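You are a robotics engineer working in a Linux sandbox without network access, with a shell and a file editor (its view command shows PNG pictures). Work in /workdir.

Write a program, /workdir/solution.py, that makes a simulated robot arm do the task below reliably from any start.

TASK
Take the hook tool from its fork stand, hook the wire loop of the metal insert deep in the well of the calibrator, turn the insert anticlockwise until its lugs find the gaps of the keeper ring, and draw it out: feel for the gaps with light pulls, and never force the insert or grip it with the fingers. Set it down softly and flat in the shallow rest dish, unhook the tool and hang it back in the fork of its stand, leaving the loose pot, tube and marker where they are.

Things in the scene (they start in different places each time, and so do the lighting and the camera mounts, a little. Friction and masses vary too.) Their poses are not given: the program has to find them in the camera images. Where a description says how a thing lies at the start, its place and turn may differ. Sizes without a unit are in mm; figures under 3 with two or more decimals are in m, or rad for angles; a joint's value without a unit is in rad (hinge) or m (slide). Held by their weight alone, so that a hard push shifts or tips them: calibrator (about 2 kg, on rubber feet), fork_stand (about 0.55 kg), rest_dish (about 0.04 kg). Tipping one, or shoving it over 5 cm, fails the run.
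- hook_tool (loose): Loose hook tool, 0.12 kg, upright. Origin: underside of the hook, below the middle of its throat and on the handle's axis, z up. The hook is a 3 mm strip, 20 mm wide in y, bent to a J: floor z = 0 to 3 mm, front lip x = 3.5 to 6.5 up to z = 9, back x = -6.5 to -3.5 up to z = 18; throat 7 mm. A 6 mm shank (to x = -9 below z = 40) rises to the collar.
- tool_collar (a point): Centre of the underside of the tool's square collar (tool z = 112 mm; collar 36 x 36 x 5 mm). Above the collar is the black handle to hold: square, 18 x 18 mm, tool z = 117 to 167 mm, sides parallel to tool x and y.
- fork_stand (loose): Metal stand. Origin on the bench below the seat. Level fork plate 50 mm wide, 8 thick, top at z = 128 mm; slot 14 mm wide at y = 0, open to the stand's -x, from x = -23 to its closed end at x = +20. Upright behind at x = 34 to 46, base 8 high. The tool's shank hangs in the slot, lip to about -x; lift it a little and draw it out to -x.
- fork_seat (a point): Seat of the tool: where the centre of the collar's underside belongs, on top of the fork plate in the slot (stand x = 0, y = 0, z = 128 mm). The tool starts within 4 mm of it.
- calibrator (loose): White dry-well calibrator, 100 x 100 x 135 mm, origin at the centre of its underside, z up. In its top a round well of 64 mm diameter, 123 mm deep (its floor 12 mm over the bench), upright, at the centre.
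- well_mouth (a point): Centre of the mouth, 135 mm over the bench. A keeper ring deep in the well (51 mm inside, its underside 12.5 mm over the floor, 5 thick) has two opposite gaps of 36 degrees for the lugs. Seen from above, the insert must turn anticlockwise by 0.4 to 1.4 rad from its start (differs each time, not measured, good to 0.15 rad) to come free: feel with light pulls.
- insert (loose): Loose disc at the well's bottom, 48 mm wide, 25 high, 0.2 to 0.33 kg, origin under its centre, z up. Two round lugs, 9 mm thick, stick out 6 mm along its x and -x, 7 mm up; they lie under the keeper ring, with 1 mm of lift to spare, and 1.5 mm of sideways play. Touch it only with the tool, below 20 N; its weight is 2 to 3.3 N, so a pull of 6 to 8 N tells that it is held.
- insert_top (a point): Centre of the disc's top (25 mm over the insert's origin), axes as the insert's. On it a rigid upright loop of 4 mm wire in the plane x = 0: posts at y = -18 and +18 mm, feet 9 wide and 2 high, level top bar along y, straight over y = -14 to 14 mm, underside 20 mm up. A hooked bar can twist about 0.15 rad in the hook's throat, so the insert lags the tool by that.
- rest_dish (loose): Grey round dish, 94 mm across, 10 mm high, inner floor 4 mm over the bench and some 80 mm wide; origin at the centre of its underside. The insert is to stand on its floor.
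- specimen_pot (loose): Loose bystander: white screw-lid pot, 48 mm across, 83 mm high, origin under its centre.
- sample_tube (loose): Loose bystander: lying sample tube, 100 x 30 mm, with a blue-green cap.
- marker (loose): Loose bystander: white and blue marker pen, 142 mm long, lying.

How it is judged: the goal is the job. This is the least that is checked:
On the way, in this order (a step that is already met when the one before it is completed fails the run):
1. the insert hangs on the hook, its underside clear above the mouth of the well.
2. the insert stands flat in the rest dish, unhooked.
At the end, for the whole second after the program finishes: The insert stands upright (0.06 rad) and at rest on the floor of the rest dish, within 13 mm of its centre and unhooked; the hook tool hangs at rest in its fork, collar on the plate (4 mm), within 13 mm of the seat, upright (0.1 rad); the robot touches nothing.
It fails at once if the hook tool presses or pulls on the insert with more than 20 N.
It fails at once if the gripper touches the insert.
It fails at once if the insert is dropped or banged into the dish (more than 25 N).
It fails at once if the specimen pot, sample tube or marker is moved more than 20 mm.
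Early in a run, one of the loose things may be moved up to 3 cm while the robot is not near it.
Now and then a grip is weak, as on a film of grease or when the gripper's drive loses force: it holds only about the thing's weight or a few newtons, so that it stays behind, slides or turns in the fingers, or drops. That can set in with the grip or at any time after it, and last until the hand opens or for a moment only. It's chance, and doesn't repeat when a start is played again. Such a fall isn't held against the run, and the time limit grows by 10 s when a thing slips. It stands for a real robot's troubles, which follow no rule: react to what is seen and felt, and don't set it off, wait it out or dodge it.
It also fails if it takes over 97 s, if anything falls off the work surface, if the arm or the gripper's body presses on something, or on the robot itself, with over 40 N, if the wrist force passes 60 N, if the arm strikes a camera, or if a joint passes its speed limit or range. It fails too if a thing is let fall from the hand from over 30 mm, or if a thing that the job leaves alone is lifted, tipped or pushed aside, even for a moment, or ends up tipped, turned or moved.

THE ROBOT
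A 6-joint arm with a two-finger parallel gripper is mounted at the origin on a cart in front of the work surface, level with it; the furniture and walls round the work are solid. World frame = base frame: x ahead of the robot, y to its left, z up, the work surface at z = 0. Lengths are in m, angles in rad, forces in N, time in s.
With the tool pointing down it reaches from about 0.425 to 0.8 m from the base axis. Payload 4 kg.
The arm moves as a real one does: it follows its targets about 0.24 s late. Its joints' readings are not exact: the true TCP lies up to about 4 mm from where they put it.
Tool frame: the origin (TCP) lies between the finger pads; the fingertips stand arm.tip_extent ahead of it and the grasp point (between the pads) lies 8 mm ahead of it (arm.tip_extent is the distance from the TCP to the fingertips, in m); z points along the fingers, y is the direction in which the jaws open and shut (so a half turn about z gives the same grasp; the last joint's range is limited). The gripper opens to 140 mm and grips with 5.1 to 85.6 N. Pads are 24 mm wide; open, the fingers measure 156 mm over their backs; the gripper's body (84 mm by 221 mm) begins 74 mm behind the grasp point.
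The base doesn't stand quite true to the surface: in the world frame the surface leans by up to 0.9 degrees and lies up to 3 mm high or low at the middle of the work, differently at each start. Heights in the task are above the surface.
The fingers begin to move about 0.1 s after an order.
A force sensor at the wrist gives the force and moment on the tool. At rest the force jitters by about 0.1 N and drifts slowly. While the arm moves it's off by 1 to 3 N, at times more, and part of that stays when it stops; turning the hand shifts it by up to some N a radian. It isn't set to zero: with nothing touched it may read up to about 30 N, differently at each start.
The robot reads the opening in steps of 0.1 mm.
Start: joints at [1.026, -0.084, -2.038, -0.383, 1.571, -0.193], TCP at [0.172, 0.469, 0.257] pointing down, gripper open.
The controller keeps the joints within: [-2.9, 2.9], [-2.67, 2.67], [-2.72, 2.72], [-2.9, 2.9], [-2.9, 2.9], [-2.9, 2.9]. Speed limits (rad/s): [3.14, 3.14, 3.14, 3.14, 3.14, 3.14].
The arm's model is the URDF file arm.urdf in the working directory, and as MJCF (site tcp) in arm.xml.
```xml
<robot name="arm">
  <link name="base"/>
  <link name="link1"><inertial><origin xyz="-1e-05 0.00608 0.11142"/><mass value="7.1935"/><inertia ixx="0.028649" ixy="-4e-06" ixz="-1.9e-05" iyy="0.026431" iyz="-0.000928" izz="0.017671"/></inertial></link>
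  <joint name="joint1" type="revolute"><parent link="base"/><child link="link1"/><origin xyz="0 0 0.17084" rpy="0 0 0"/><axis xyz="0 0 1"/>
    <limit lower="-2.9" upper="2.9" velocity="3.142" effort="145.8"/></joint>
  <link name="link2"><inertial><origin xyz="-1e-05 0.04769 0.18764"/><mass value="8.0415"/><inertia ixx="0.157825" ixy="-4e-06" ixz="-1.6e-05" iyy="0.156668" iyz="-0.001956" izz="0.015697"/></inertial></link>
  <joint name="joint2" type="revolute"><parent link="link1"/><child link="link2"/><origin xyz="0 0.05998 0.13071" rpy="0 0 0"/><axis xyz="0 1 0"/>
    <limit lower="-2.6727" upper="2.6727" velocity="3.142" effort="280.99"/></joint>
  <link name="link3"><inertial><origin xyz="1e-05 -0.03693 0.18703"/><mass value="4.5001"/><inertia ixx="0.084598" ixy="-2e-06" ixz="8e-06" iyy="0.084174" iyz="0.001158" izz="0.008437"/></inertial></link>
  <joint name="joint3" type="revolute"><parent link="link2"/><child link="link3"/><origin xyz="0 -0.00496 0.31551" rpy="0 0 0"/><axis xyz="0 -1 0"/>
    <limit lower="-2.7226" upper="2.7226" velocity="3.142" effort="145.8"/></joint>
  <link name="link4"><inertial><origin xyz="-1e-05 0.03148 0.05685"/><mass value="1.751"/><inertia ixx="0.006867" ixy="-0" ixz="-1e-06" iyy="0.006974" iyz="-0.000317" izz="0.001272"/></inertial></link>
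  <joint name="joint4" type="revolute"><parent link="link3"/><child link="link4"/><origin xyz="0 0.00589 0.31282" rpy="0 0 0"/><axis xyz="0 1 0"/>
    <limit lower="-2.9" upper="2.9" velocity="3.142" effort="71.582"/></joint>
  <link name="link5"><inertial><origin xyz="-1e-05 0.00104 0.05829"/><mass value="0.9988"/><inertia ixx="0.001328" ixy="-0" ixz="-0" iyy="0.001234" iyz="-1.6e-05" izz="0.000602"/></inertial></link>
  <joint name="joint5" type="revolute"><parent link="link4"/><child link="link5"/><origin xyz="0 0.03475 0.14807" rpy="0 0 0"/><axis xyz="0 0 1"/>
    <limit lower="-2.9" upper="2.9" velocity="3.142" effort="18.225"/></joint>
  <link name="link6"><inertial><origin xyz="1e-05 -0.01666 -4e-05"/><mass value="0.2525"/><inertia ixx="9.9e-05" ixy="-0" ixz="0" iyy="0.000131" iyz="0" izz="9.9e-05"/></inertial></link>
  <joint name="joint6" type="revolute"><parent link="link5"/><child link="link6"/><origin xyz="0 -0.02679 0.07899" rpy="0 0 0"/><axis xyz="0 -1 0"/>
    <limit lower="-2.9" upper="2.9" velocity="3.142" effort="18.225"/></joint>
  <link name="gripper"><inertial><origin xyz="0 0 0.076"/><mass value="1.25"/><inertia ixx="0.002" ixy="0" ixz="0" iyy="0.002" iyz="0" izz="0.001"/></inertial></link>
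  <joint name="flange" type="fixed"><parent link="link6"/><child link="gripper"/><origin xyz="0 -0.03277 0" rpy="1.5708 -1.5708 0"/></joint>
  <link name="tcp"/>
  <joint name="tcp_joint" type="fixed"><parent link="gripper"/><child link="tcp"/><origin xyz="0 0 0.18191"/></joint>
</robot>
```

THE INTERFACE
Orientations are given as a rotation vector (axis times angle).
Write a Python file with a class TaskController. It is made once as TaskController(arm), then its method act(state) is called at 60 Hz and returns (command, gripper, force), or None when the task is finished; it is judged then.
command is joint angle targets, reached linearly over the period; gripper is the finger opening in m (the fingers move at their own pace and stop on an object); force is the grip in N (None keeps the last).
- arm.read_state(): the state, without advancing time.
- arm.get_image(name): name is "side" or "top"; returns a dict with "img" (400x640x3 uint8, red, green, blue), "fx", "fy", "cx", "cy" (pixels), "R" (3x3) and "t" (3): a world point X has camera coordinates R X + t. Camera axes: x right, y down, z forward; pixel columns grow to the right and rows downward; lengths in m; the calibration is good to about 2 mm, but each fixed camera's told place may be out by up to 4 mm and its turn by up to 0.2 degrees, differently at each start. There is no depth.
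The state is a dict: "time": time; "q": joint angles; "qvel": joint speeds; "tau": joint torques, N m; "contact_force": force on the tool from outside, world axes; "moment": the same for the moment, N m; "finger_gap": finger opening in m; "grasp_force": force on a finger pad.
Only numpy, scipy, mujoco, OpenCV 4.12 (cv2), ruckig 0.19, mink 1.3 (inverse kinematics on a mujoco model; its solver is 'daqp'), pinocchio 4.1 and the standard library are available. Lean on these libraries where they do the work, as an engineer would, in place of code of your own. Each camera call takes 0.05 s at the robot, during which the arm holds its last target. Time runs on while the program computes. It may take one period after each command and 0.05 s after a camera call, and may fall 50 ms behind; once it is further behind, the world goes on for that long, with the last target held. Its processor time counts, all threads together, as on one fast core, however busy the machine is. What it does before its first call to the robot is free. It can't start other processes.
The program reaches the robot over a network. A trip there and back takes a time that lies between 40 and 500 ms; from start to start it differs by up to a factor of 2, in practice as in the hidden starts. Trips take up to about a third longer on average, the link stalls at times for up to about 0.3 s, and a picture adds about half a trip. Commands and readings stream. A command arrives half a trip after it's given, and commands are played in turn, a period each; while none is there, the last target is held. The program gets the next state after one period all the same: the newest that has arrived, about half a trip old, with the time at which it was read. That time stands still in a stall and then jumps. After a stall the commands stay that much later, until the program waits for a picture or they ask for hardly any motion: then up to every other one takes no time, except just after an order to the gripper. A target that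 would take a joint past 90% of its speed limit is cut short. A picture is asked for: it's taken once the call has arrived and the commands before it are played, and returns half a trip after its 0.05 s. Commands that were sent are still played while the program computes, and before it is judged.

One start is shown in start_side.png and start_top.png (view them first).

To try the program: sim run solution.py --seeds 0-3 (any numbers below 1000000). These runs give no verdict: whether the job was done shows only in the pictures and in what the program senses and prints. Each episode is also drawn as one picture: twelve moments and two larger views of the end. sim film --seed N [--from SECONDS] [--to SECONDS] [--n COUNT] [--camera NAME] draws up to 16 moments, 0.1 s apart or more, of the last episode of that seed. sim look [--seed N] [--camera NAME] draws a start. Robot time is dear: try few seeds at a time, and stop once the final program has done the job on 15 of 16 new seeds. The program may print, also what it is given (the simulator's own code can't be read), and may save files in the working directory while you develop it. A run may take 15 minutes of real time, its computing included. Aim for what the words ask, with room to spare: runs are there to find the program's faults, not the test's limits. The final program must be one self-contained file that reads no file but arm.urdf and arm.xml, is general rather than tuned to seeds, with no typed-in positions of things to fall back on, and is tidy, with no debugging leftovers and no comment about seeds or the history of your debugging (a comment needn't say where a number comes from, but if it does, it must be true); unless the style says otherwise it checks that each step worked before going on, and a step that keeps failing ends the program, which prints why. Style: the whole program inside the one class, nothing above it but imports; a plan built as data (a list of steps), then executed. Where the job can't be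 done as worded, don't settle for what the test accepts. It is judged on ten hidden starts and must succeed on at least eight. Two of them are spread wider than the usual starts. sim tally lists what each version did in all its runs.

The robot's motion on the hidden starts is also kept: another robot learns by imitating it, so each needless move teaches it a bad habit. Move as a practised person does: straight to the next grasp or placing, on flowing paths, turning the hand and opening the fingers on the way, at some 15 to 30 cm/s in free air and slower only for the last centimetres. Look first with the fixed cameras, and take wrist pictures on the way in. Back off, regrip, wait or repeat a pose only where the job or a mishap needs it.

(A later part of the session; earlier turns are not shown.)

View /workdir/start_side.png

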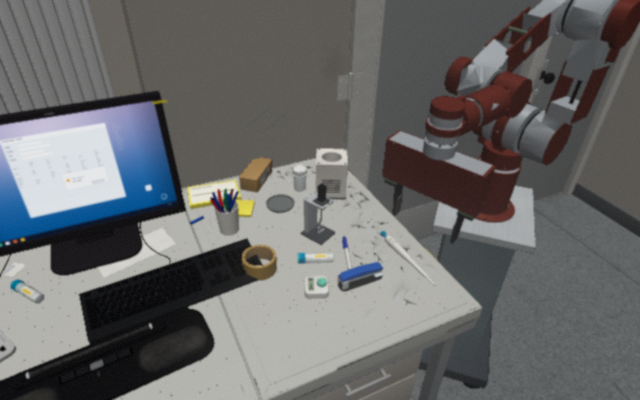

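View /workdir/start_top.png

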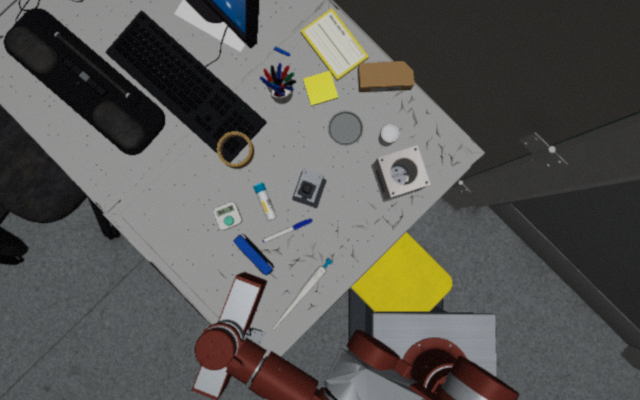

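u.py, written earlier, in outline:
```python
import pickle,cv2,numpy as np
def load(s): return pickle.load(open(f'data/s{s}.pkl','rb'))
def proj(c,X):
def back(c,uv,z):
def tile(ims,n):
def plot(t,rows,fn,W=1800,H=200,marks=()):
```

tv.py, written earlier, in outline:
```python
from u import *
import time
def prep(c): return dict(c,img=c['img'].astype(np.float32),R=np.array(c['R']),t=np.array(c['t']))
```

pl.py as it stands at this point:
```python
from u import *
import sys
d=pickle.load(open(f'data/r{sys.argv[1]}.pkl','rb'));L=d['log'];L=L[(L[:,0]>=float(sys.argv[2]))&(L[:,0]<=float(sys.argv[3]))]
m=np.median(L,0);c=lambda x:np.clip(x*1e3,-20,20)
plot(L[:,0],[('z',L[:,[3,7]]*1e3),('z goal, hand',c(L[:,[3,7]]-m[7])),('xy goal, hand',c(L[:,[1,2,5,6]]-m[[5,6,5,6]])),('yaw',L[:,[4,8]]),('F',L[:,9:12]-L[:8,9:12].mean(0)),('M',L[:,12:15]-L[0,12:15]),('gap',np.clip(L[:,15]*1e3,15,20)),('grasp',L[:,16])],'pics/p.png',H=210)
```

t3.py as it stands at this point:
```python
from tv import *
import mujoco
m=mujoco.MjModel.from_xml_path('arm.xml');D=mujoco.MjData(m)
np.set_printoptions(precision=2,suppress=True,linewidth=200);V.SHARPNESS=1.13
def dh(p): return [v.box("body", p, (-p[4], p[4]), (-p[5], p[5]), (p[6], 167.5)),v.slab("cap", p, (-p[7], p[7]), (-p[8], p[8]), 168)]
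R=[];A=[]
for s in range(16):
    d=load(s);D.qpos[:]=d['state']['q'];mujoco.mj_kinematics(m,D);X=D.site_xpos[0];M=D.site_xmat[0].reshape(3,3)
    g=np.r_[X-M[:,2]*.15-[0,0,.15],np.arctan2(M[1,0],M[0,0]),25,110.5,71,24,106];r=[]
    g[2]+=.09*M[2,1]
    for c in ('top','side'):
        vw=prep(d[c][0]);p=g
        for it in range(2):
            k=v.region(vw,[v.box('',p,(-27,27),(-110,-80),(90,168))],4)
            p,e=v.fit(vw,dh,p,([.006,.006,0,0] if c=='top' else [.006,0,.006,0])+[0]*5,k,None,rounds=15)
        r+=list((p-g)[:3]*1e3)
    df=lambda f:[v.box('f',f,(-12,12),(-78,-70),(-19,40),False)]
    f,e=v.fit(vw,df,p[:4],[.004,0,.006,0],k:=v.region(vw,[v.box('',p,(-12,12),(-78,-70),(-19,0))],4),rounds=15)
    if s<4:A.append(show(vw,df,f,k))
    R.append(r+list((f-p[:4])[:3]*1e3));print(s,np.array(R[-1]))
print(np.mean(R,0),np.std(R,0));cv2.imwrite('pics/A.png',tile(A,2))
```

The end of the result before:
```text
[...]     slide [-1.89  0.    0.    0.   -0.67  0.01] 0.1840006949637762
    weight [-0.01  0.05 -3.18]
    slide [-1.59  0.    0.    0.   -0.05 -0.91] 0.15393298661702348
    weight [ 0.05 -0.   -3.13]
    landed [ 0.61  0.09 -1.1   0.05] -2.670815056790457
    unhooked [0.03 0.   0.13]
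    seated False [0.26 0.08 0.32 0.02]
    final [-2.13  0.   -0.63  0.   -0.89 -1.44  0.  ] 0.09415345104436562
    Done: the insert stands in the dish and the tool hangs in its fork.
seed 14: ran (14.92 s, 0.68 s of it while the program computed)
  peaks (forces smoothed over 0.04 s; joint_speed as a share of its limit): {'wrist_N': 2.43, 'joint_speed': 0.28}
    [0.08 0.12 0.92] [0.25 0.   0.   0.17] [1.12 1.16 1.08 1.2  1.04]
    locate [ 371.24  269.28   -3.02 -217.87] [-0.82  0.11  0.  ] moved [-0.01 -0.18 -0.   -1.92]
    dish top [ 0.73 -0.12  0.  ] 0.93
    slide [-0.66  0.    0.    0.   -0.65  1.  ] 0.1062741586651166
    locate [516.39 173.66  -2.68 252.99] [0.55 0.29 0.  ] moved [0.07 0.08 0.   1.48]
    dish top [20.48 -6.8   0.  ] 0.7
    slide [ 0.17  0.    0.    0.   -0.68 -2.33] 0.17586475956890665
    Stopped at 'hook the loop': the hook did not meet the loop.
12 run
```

```bash
cd /workdir; grep -E '^seed.*ran|==' o.log | tr -d '\n' | sed 's/seed/\nseed/g; s/    ==//g' | cut -c1-420;echo; sim tally; for a in "5 9 17" "14 8 16" "9 8 14" "4 30 38"; do python3 pl.py $a; set -- $a; cp pics/p.png pics/p$1.png; done; python3 -c "
from u import *
cv2.imwrite('pics/p.png',tile([cv2.resize(cv2.imread(f'pics/p{s}.png'),(1000,933),interpolation=cv2.INTER_AREA) for s in (5,14,9,4)],2))"; ls pics
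```

View /workdir/pics/p.png

```text

seed 1: ran (42.35 s, 0.8 s of it while the program computed) 0.0 survey 1.1 go to the tool 3.9 take the tool 6.8 take the tool 9.3 go to the well 12.3 enter the well 14.8 hook the loop 18.7 find the gaps 23.8 draw the insert out 28.8 set the insert down 31.2 unhook 34.1 hang the tool up 38.9 let go
seed 4: ran (42.09 s, 0.83 s of it while the program computed) 0.0 survey 0.9 go to the tool 2.7 take the tool 5.4 take the tool 7.5 take the tool 9.7 go to the well 12.9 enter the well 15.2 hook the loop 19.2 find the gaps 24.1 draw the insert out 28.2 set the insert down 30.5 unhook 33.4 hang the tool up 39.2 let go
seed 5: ran (16.38 s, 0.75 s of it while the program computed) 0.0 survey 1.2 go to the tool 3.8 take the tool 6.6 go to the well 9.5 enter the well 12.0 hook the loop
seed 6: ran (37.06 s, 0.77 s of it while the program computed) 0.0 survey 0.9 go to the tool 3.2 take the tool 6.0 go to the well 9.2 enter the well 11.7 hook the loop 16.0 find the gaps 20.7 draw the insert out 25.1 set the insert down 27.5 unhook 29.2 hang the tool up 34.2 let go
seed 7: ran (35.94 s, 0.7 s of it while the program computed) 0.0 survey 0.9 go to the tool 3.2 take the tool 5.7 go to the well 8.7 enter the well 11.0 hook the loop 16.4 find the gaps 21.1 draw the insert out 24.9 set the insert down 26.6 unhook 28.3 hang the tool up 33.2 let go
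seed 8: ran (37.95 s, 0.74 s of it while the program computed) 0.0 survey 1.0 go to the tool 3.3 take the tool 6.0 go to the well 9.3 enter the well 12.0 hook the loop 16.4 find the gaps 21.4 draw the insert out 25.7 set the insert down 28.2 unhook 29.9 hang the tool up 35.1 let go
seed 9: ran (13.82 s, 0.73 s of it while the program computed) 0.0 survey 1.0 go to the tool 3.0 take the tool 5.9 go to the well 10.6 enter the well
seed 10: ran (39.13 s, 0.74 s of it while the program computed) 0.0 survey 0.9 go to the tool 3.1 take the tool 6.0 go to the well 9.2 enter the well 11.8 hook the loop 16.2 find the gaps 21.5 draw the insert out 25.9 set the insert down 28.9 unhook 30.7 hang the tool up 36.2 let go
seed 11: ran (37.12 s, 0.8 s of it while the program computed) 0.0 survey 0.9 go to the tool 3.5 take the tool 6.3 go to the well 9.4 enter the well 11.7 hook the loop 16.4 find the gaps 21.5 draw the insert out 25.8 set the insert down 27.8 unhook 29.5 hang the tool up 34.2 let go
seed 12: ran (38.08 s, 0.71 s of it while the program computed) 0.0 survey 1.0 go to the tool 3.8 take the tool 6.5 go to the well 9.7 enter the well 12.1 hook the loop 16.8 find the gaps 21.4 draw the insert out 25.5 set the insert down 27.9 unhook 29.8 hang the tool up 35.0 let go
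seed 13: ran (36.07 s, 0.72 s of it while the program computed) 0.0 survey 0.9 go to the tool 3.2 take the tool 5.8 go to the well 8.7 enter the well 11.1 hook the loop 15.2 find the gaps 19.9 draw the insert out 24.5 set the insert down 26.8 unhook 28.6 hang the tool up 33.3 let go
seed 14: ran (14.92 s, 0.68 s of it while the program computed) 0.0 survey 0.9 go to the tool 2.8 take the tool 5.3 go to the well 8.4 enter the well 10.6 hook the loop

version 1, grab.py: 16 runs, on seeds 0-15; peak wrist force 0 N, highest fall 0 mm, largest shift of a thing to be left alone 0 mm
version 2, e1.py: 1 runs, on seeds 2; peak wrist force 1 N, highest fall 0 mm, largest shift of a thing to be left alone 0 mm
version 3, try.py: 1 runs, on seeds 2; peak wrist force 12 N, highest fall 0 mm, largest shift of a thing to be left alone 0 mm
version 4, try.py: 4 runs, on seeds 0-3; peak wrist force 43 N, highest fall 2 mm, largest shift of a thing to be left alone 0 mm
version 5, try.py: 12 runs, on seeds 1,4-14; peak wrist force 19 N, highest fall 2 mm, largest shift of a thing to be left alone 0 mm
The program as it stands hasn't run.
A.png
B.png
C.png
D.png
all_side.png
all_top.png
film_17_2.png
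film_18_2.png
film_22_0.png
film_22_1.png
film_22_2.png
film_22_3.png
film_34_1.png
film_34_10.png
film_34_11.png
film_34_12.png
film_34_13.png
film_34_14.png
film_34_4.png
film_34_5.png
film_34_6.png
film_34_7.png
film_34_8.png
film_34_9.png
p.png
p14.png
p4.png
p5.png
p9.png
```

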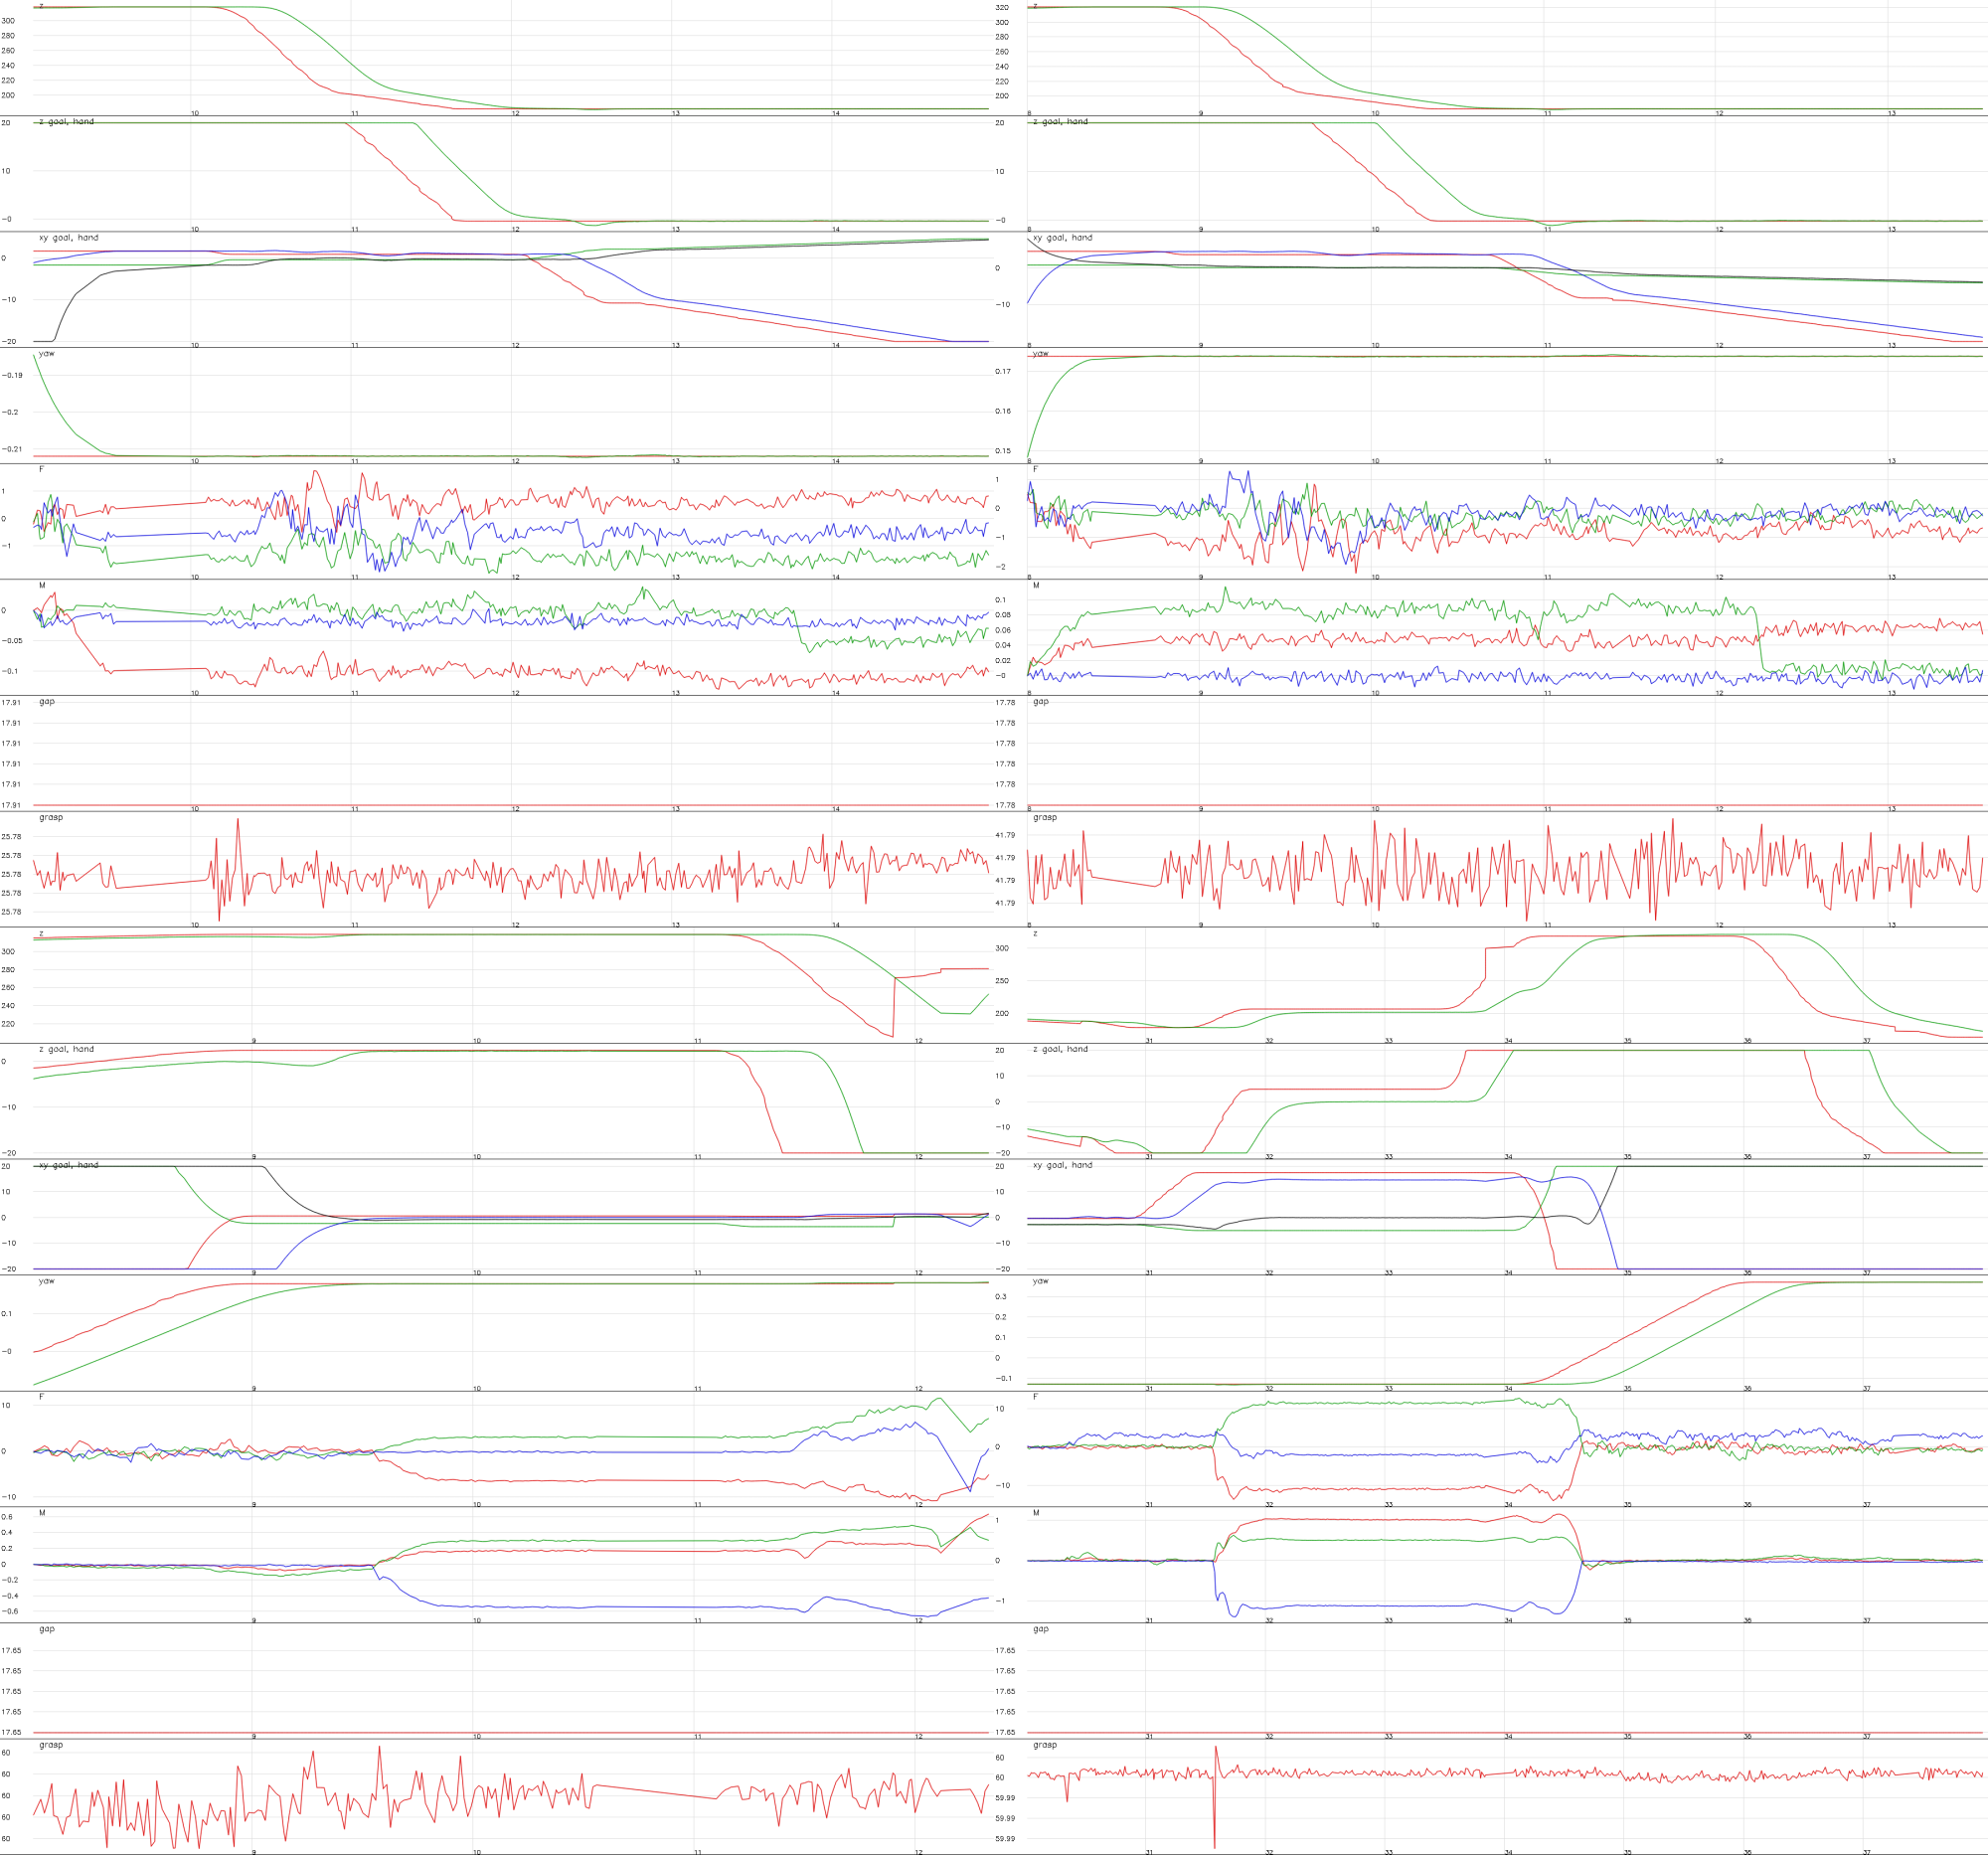

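```bash
cd /workdir; cat > gf.py <<'E'
from u import *
import sys
for s in sys.argv[1:]:
    L=pickle.load(open(f'data/r{s}.pkl','rb'))['log'];o=[];last=0
    for r in L:
        if abs(r[16]-last)>1.5: o.append('%.2f:%.0f'%(r[0],r[16]));last=r[16]
    print(s,' '.join(o))
E
python3 gf.py 0 1 2 3 4 5 6 7 8 9 10 11 12 13 14; python3 - <<'E'
from u import *
for s,t in ((1,31),(4,30),(9,9)):
    L=pickle.load(open(f'data/r{s}.pkl','rb'))['log'];L=L[L[:,0]>t];i=np.argmax(abs(L[:,14]-L[0,14])>.1);h=L[i,5:9]
    c,sn=np.cos(h[3]),np.sin(h[3]);p=h[:2]+.025*np.array([c,sn])-.1105*np.array([-sn,c]);print(s,L[i,0],h,p,(p[0]-p[1])*.7071,L[i+40,9:12]-L[i-3,9:12])
E
python3 pl.py 4 3 11; grep -E 'seed|top \[|side \[' o.log | grep -v dish | head -60
```

View /workdir/pics/p.png

```text
0 5.14:60 34.56:0 34.58:4 34.62:1 34.67:3 34.70:1
1 6.06:60 6.24:45 6.26:25 6.27:19 6.28:14 6.30:12 6.36:11 7.27:0 8.52:60 10.82:45 10.83:25 10.84:19 10.86:12 10.88:9 10.92:60 39.44:11 39.46:0
2 5.37:60 34.93:0 34.95:6 34.97:2 35.01:4 35.42:2 35.53:1
3 4.79:2 4.80:0 4.83:60 32.38:0 32.44:3 32.45:2 32.47:0
4 4.62:60 4.83:34 4.84:19 4.86:11 4.88:8 4.91:7 5.70:0 6.86:60 7.08:25 7.10:14 7.12:8 7.12:6 7.14:4 7.86:0 8.98:60 39.49:0
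5 5.78:60 6.02:47 6.03:34 6.08:27
6 5.26:60 34.40:11 34.43:4 34.45:1 34.48:3 34.90:1
7 4.96:61 33.42:0
8 5.22:61 35.31:0
9 5.02:2 5.03:0 5.04:2 5.06:0 5.08:60
10 5.08:61 36.47:11 36.48:0 36.50:8 36.51:5 36.52:1 36.56:7 36.58:3 36.61:5 36.64:3 36.96:1
11 5.61:61 34.38:0
12 5.72:61 35.24:0 35.29:3 35.31:0
13 5.08:2 5.10:60 33.50:0
14 4.62:60 4.79:54 4.81:47 4.82:46 4.83:44 4.88:42
1 32.3917 [ 0.6761621   0.0261615   0.17766309 -0.54855729] [ 0.63987307 -0.08116211] 0.5098439762780943 [-8.80014964  9.70230695 -3.16210684]
4 31.575 [ 0.67592494  0.07981329  0.17820224 -0.12961405] [ 0.68643295 -0.0329911 ] 0.5087047465645066 [-10.91687115  11.41125041  -4.83211192]
9 9.575 [0.66643798 0.09585201 0.31910346 0.17871748] [ 0.71068312 -0.00844381] 0.5084946503684147 [-6.61200205  3.77473252  0.07906045]
seed 1: ran (42.35 s, 0.8 s of it while the program computed)
    top [-3.37  4.53  0.   -2.33] 0.11
    side [-1.81  0.    3.49  0.  ] 0.22
    top [-2.68  3.21  0.   -6.05] 0.12
    side [-1.18  0.    3.16  0.  ] 0.16
seed 4: ran (42.09 s, 0.83 s of it while the program computed)
    top [-3.8   3.99  0.   -4.48] 0.16
    side [1.21 0.   2.06 0.  ] 0.2
    top [-4.14  3.77  0.   -4.72] 0.16
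    side [1.32 0.   0.33 0.  ] 0.16
seed 5: ran (16.38 s, 0.75 s of it while the program computed)
    top [-1.27  0.93  0.   -5.23] 0.11
    side [-0.08  0.    0.81  0.  ] 0.18
    top [-0.21 -0.17  0.   -7.56] 0.12
    side [-0.26  0.    1.17  0.  ] 0.14
seed 6: ran (37.06 s, 0.77 s of it while the program computed)
    top [-1.75  0.54  0.    2.42] 0.19
    side [-1.22  0.    2.25  0.  ] 0.22
    top [-0.51  0.91  0.    0.32] 0.13
    side [-1.48  0.    2.88  0.  ] 0.2
seed 7: ran (35.94 s, 0.7 s of it while the program computed)
    top [-2.76  0.06  0.    1.28] 0.11
    side [-0.66  0.   -0.33  0.  ] 0.13
    top [-2.59  0.22  0.    1.76] 0.11
    side [-0.21  0.   -0.07  0.  ] 0.17
seed 8: ran (37.95 s, 0.74 s of it while the program computed)
    top [-1.44 -1.65  0.    0.45] 0.14
    side [-2.46  0.    4.22  0.  ] 0.13
    top [-0.22 -2.08  0.   -2.78] 0.11
    side [-2.6   0.    4.58  0.  ] 0.15
seed 9: ran (13.82 s, 0.73 s of it while the program computed)
    top [ 2.52  1.68  0.   -2.52] 0.15
    side [ 1.41  0.   -3.04  0.  ] 0.21
    top [ 4.16  1.88  0.   -5.51] 0.09
    side [ 3.61  0.   -4.27  0.  ] 0.16
seed 10: ran (39.13 s, 0.74 s of it while the program computed)
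    top [-0.74  0.98  0.   -1.24] 0.43
    side [ 0.6   0.   -2.09  0.  ] 0.22
    top [-0.49  0.8   0.   -5.1 ] 0.22
    side [ 1.98  0.   -2.05  0.  ] 0.17
seed 11: ran (37.12 s, 0.8 s of it while the program computed)
    top [-5.79 -0.24  0.   -1.47] 0.14
    side [6.11 0.   4.47 0.  ] 0.19
    top [-4.7  -1.3   0.   -3.85] 0.17
    side [6.3  0.   4.06 0.  ] 0.14
seed 12: ran (38.08 s, 0.71 s of it while the program computed)
    top [-2.11  2.86  0.   -3.74] 0.08
    side [1.95 0.   2.45 0.  ] 0.17
    top [-1.62  1.42  0.   -6.03] 0.11
    side [2.45 0.   2.17 0.  ] 0.18
seed 13: ran (36.07 s, 0.72 s of it while the program computed)
    top [ 3.78  1.99  0.   -1.54] 0.11
    side [-3.02  0.    3.72  0.  ] 0.18
    top [ 4.13  0.96  0.   -4.14] 0.24
    side [-2.54  0.    3.79  0.  ] 0.15
seed 14: ran (14.92 s, 0.68 s of it while the program computed)
    top [-2.92  4.8   0.    2.18] 0.32
    side [1.97 0.   0.55 0.  ] 0.19
    top [-1.64  5.17  0.   -1.79] 0.13
    side [2.5  0.   0.17 0.  ] 0.15
```

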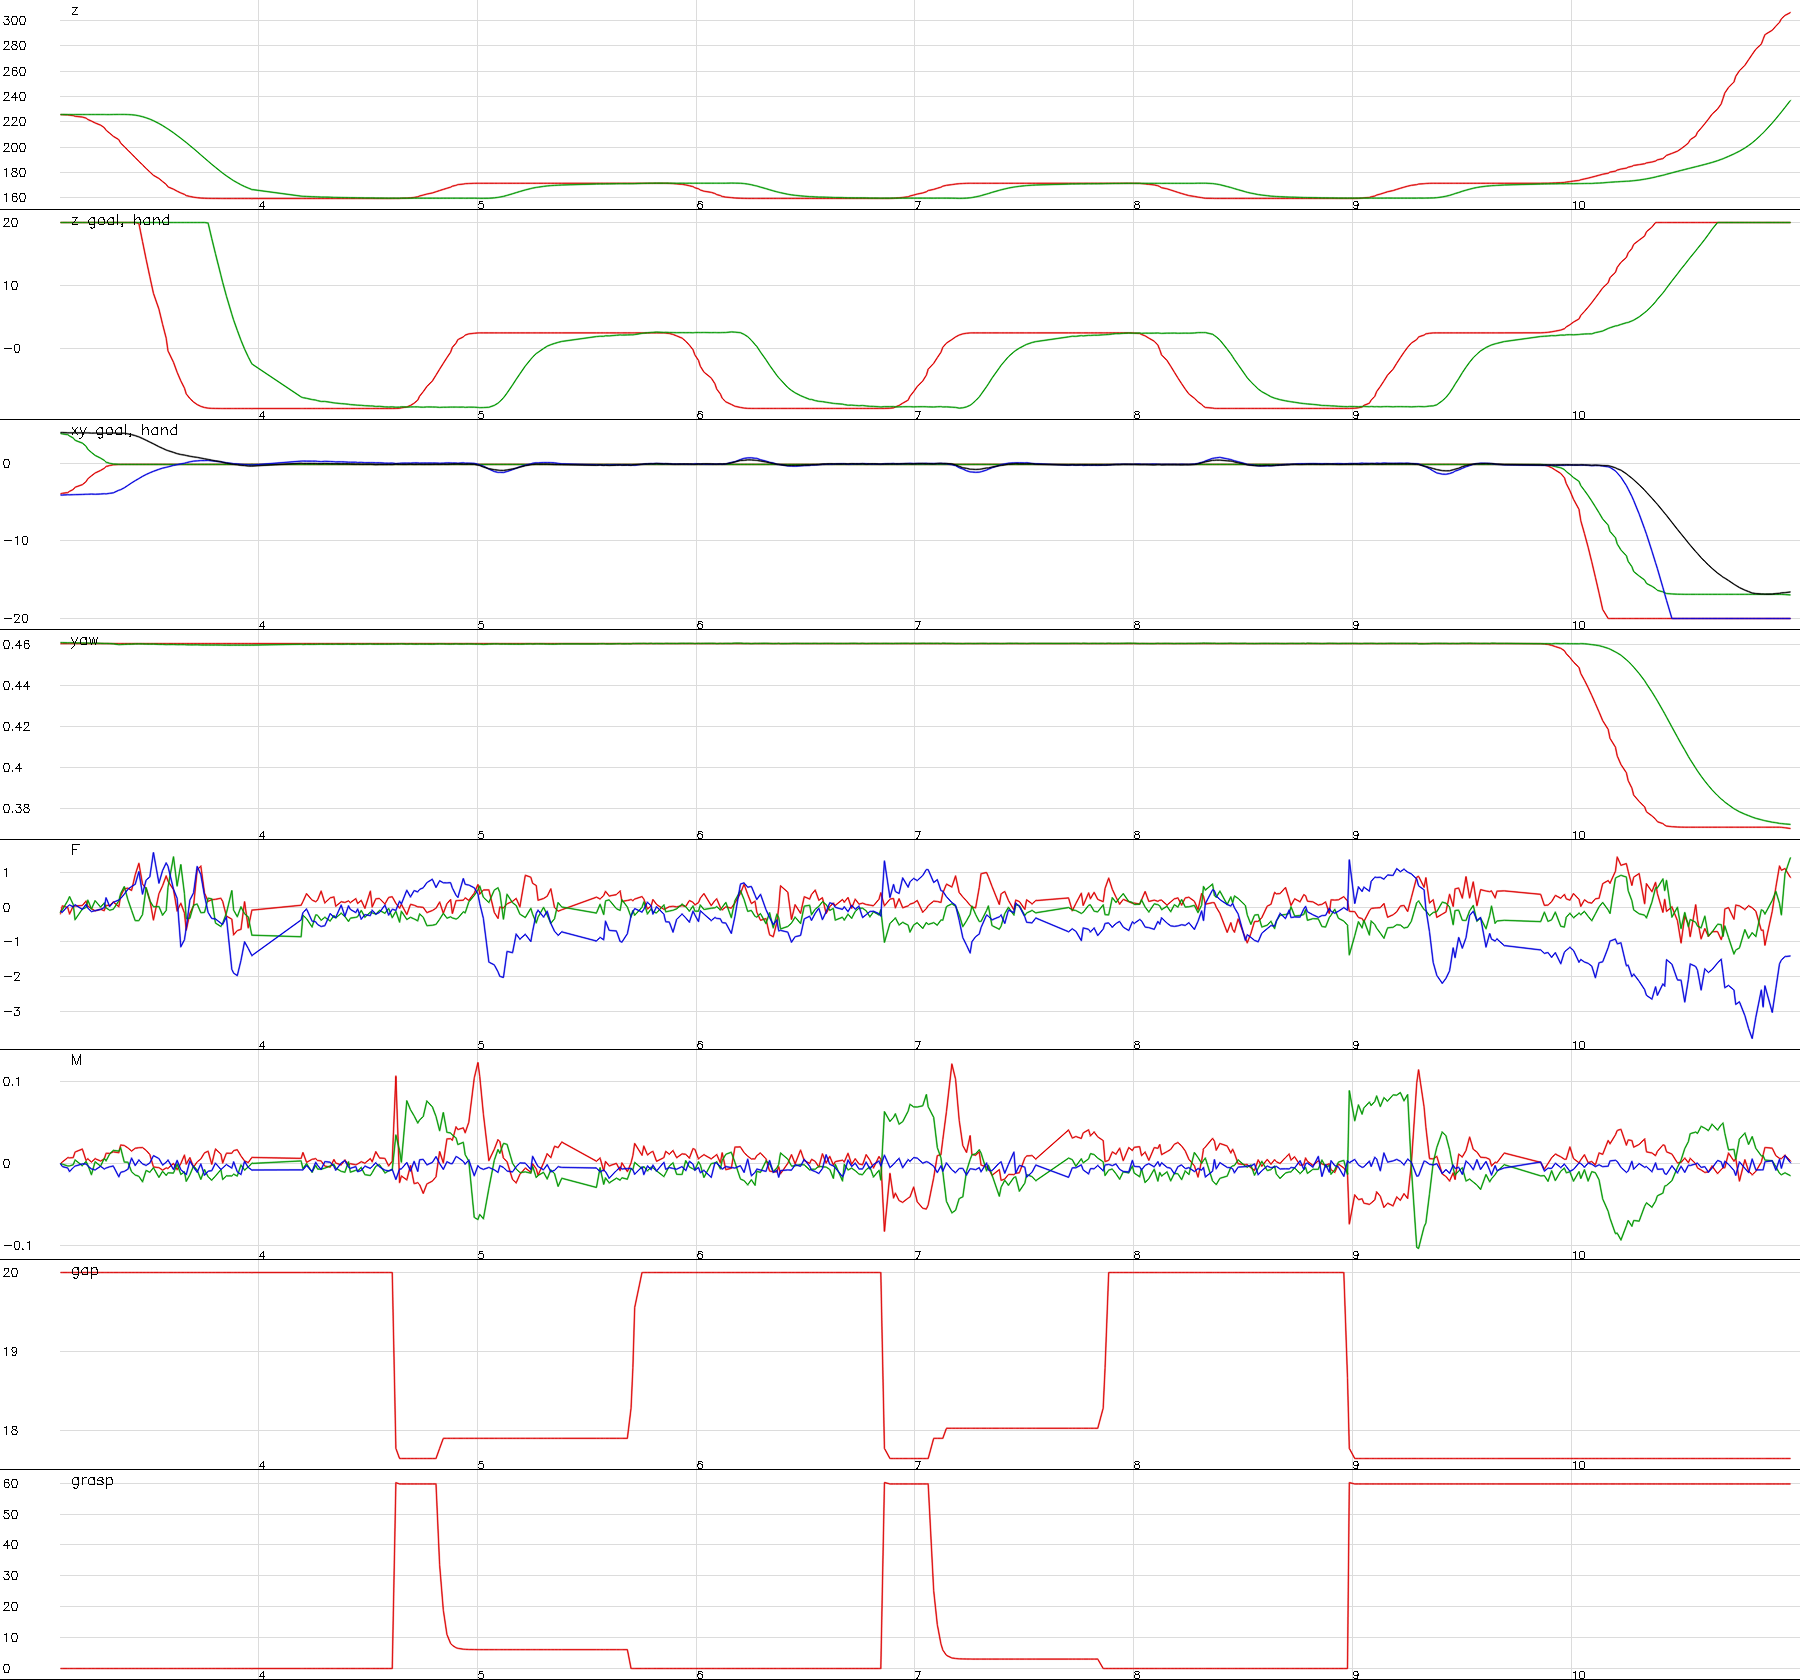

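```bash
cd /workdir; python3 - <<'E'
from u import *
np.set_printoptions(precision=2,suppress=True,linewidth=200)
L=pickle.load(open('data/r10.pkl','rb'))['log'];L=L[(L[:,0]>35.7)&(L[:,0]<37.3)]
for r in L[::3]:print('%.2f'%r[0],r[[3,7]]*1e3,r[9:15]-L[0,9:15],r[15:]*[1e3,1])
E
sim film --seed 10 --from 35.5 --to 38 --n 6 --camera side
cat > t4.py <<'E'
from tv import show,prep
from u import *
np.set_printoptions(precision=2,suppress=True,linewidth=200)
exec(open('solution.py').read());A=[];R=[]
for s in (6,7,11,12,13,10):
    P=[prep(p) for p in pickle.load(open(f'data/r{s}.pkl','rb'))['pics']];c=TaskController(None);it=iter(P);c.picture=lambda n:next(it)
    next(c.survey());c.goal=P[4]['hand']+[0,0,.04,0];c.goal=c.holding(c.tool_in_fork(c.surveyed["stand"]), 0, 0, 68);V=c.align_cameras();c.stand=c.locate(c.surveyed['stand'],c.draw_fork,V['side']);c.backdrop=c.empty_scene(V['side'])
    for p in [p for p in P[4:-1] if p['name']=='side']:
        vw=c.aligned(p);g=np.r_[p['hand'],0,-.142,12,17,-19]
        dr=lambda p:c.draw_fork(c.stand)[:1]+c.draw_grip(p)[:2]+[c.box('black',p,(-p[6],p[6]),(-p[7],p[7]),(p[8],30),False)]
        m=c.region(vw,[c.box("",g,(-20,20),(-18,18),(-75,-5))],2)
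        q,e=c.fit(vw,dr,g,[.002,0,0,0,.003,.003,2,3,3],m,c.backdrop);R.append(np.r_[(q-g)[[0,4,5]]*1e3,q[6:],e]);print(s,R[-1]);A.append(show(vw,dr,q,m,c.backdrop,230))
print(np.mean(R,0));cv2.imwrite('pics/A.png',tile(A,4))
E
python3 t4.py
```

View /workdir/pics/A.png

```text
35.71 [157.5  159.71] [0. 0. 0. 0. 0. 0.] [17.65 59.98]
35.77 [157.2  159.33] [-0.    0.34 -0.29 -0.    0.   -0.01] [17.65 59.98]
35.80 [156.9  159.12] [ 0.23  0.29 -0.13  0.01  0.01  0.  ] [17.65 59.98]
35.84 [156.6  158.85] [ 0.37  0.17 -0.26  0.01 -0.   -0.  ] [17.65 59.98]
35.92 [156.3  158.41] [ 0.05 -0.04 -0.01  0.    0.01 -0.  ] [17.65 59.98]
35.96 [156.   158.16] [ 0.07  0.06 -0.08 -0.    0.   -0.01] [17.65 59.98]
36.02 [155.7  157.82] [-0.22  0.26  0.23 -0.01  0.    0.01] [17.65 59.98]
36.07 [155.4  157.51] [-0.01  0.27  0.13 -0.01  0.01 -0.01] [17.65 59.98]
36.12 [155.1  157.18] [ 0.04  0.05  0.17 -0.    0.01  0.  ] [17.65 59.98]
36.14 [154.8  157.08] [-0.11  0.07  0.54 -0.01  0.   -0.01] [17.65 59.98]
36.22 [154.5  156.88] [-0.1   0.32  1.23 -0.01  0.01 -0.01] [17.65 59.98]
36.26 [156.88 156.85] [-0.49 -0.08  2.3  -0.02  0.06 -0.01] [17.65 59.98]
36.30 [156.88 156.82] [-0.55 -0.28  3.18 -0.03  0.09  0.  ] [17.65 59.98]
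36.35 [156.88 156.83] [-0.56 -0.32  4.78 -0.04  0.14 -0.  ] [17.65 59.98]
36.41 [156.88 156.8 ] [-0.95 -0.31  6.89 -0.05  0.21 -0.  ] [17.65 59.98]
36.47 [156.88 156.79] [ 0.15  0.6   5.35  0.12 -0.07 -0.02] [18.03 11.32]
36.51 [156.88 156.41] [-0.84 -2.15  9.15 -0.29  0.08 -0.  ] [22.48  4.5 ]
36.56 [156.88 156.4 ] [-2.54 -4.42 12.1  -0.7   0.52 -0.  ] [31.5   6.82]
36.61 [156.88 156.9 ] [-0.47 -2.22  9.48 -0.32  0.18 -0.01] [41.66  4.63]
36.66 [157.12 156.93] [-0.53 -2.26  8.62 -0.33  0.12 -0.02] [47.12  3.69]
36.69 [158.2  157.01] [-0.35 -2.    7.39 -0.4   0.12  0.  ] [48.51  3.17]
36.77 [160.73 157.02] [-0.46 -2.42  8.13 -0.46  0.14  0.  ] [49.66  3.65]
36.82 [165.2  157.04] [-0.45 -2.47  7.85 -0.49  0.12 -0.  ] [49.91  3.6 ]
36.86 [171.64 157.  ] [-0.4  -2.38  7.41 -0.47  0.08  0.  ] [49.91  3.41]
36.92 [179.7  157.02] [-0.21 -2.11  6.21 -0.42 -0.07 -0.03] [49.91  2.62]
36.96 [188.76 157.11] [ 0.67 -1.53  4.27 -0.36 -0.15 -0.03] [49.91  1.45]
37.02 [198.19 157.12] [ 0.1   0.01 -0.14  0.02 -0.   -0.  ] [50.04  0.  ]
37.05 [207.37 157.89] [-0.26  0.4  -0.65  0.05  0.09 -0.  ] [50.04  0.  ]
37.11 [215.67 161.92] [ 0.59 -0.62  0.21 -0.04 -0.02  0.  ] [50.04  0.  ]
37.16 [222.47 167.34] [-0.54 -0.05  0.82  0.03 -0.02 -0.01] [50.04  0.  ]
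37.21 [227.32 173.59] [ 0.36  0.3   0.34 -0.02 -0.04 -0.  ] [50.04  0.  ]
37.27 [230.2  181.92] [-1.37  0.7   0.04  0.01 -0.01 -0.01] [50.04  0.  ]
picture: /workdir/pics/part_0_10.png
6 [ -0.84  -0.22   1.01  10.67  18.36 -22.63   0.1 ]
6 [ -1.41   1.33   0.22  10.44  19.51 -19.83   0.16]
6 [ -0.23  -2.31   2.49  10.93  21.98 -20.03   0.1 ]
6 [ -0.31  -1.65   2.26  10.91  17.69 -20.32   0.12]
7 [ -1.47   0.43  -0.75  12.11  15.95 -22.99   0.11]
7 [  0.79   1.45  -1.37  11.04  18.08 -20.77   0.17]
7 [ -0.93   0.1    0.74  11.43  17.92 -22.34   0.1 ]
7 [ -1.79   2.12  -3.28  12.75  18.4  -20.9    0.23]
11 [ -0.68   2.06  -2.39  11.64  17.58 -23.82   0.09]
11 [ -0.94   1.54  -1.07   9.88  20.58 -19.99   0.11]
11 [ -0.71   0.34  -0.51  10.65  18.27 -22.14   0.09]
11 [  0.36   0.57  -1.73  11.68  18.9  -21.8    0.17]
12 [ -0.57   0.46  -1.45  11.3   19.17 -21.97   0.1 ]
12 [  1.69   1.72  -1.94  11.38  17.12 -19.83   0.17]
12 [ -0.15   0.7    1.15  10.77  18.6  -21.55   0.11]
12 [  0.02   1.5   -2.52  10.96  17.45 -22.14   0.11]
13 [ -1.53  -1.71   1.39  11.43  17.23 -22.13   0.11]
13 [ -0.14  -0.86  -0.86  11.31  18.12 -22.79   0.13]
13 [ -1.61  -0.64   1.56  11.39  17.48 -22.9    0.16]
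13 [ -1.9   -0.05  -2.04  11.72  19.73 -19.24   0.14]
10 [ -1.49   0.3    1.35  11.45  18.72 -22.14   0.09]
10 [  0.89   1.9   -0.57  10.95  19.67 -21.38   0.16]
10 [  0.37  -1.42  -0.08  11.54  17.46 -22.85   0.12]
10 [ -0.34   1.41  -2.22  10.93  20.2  -19.74   0.17]
[ -0.54   0.38  -0.44  11.22  18.51 -21.51   0.13]
```

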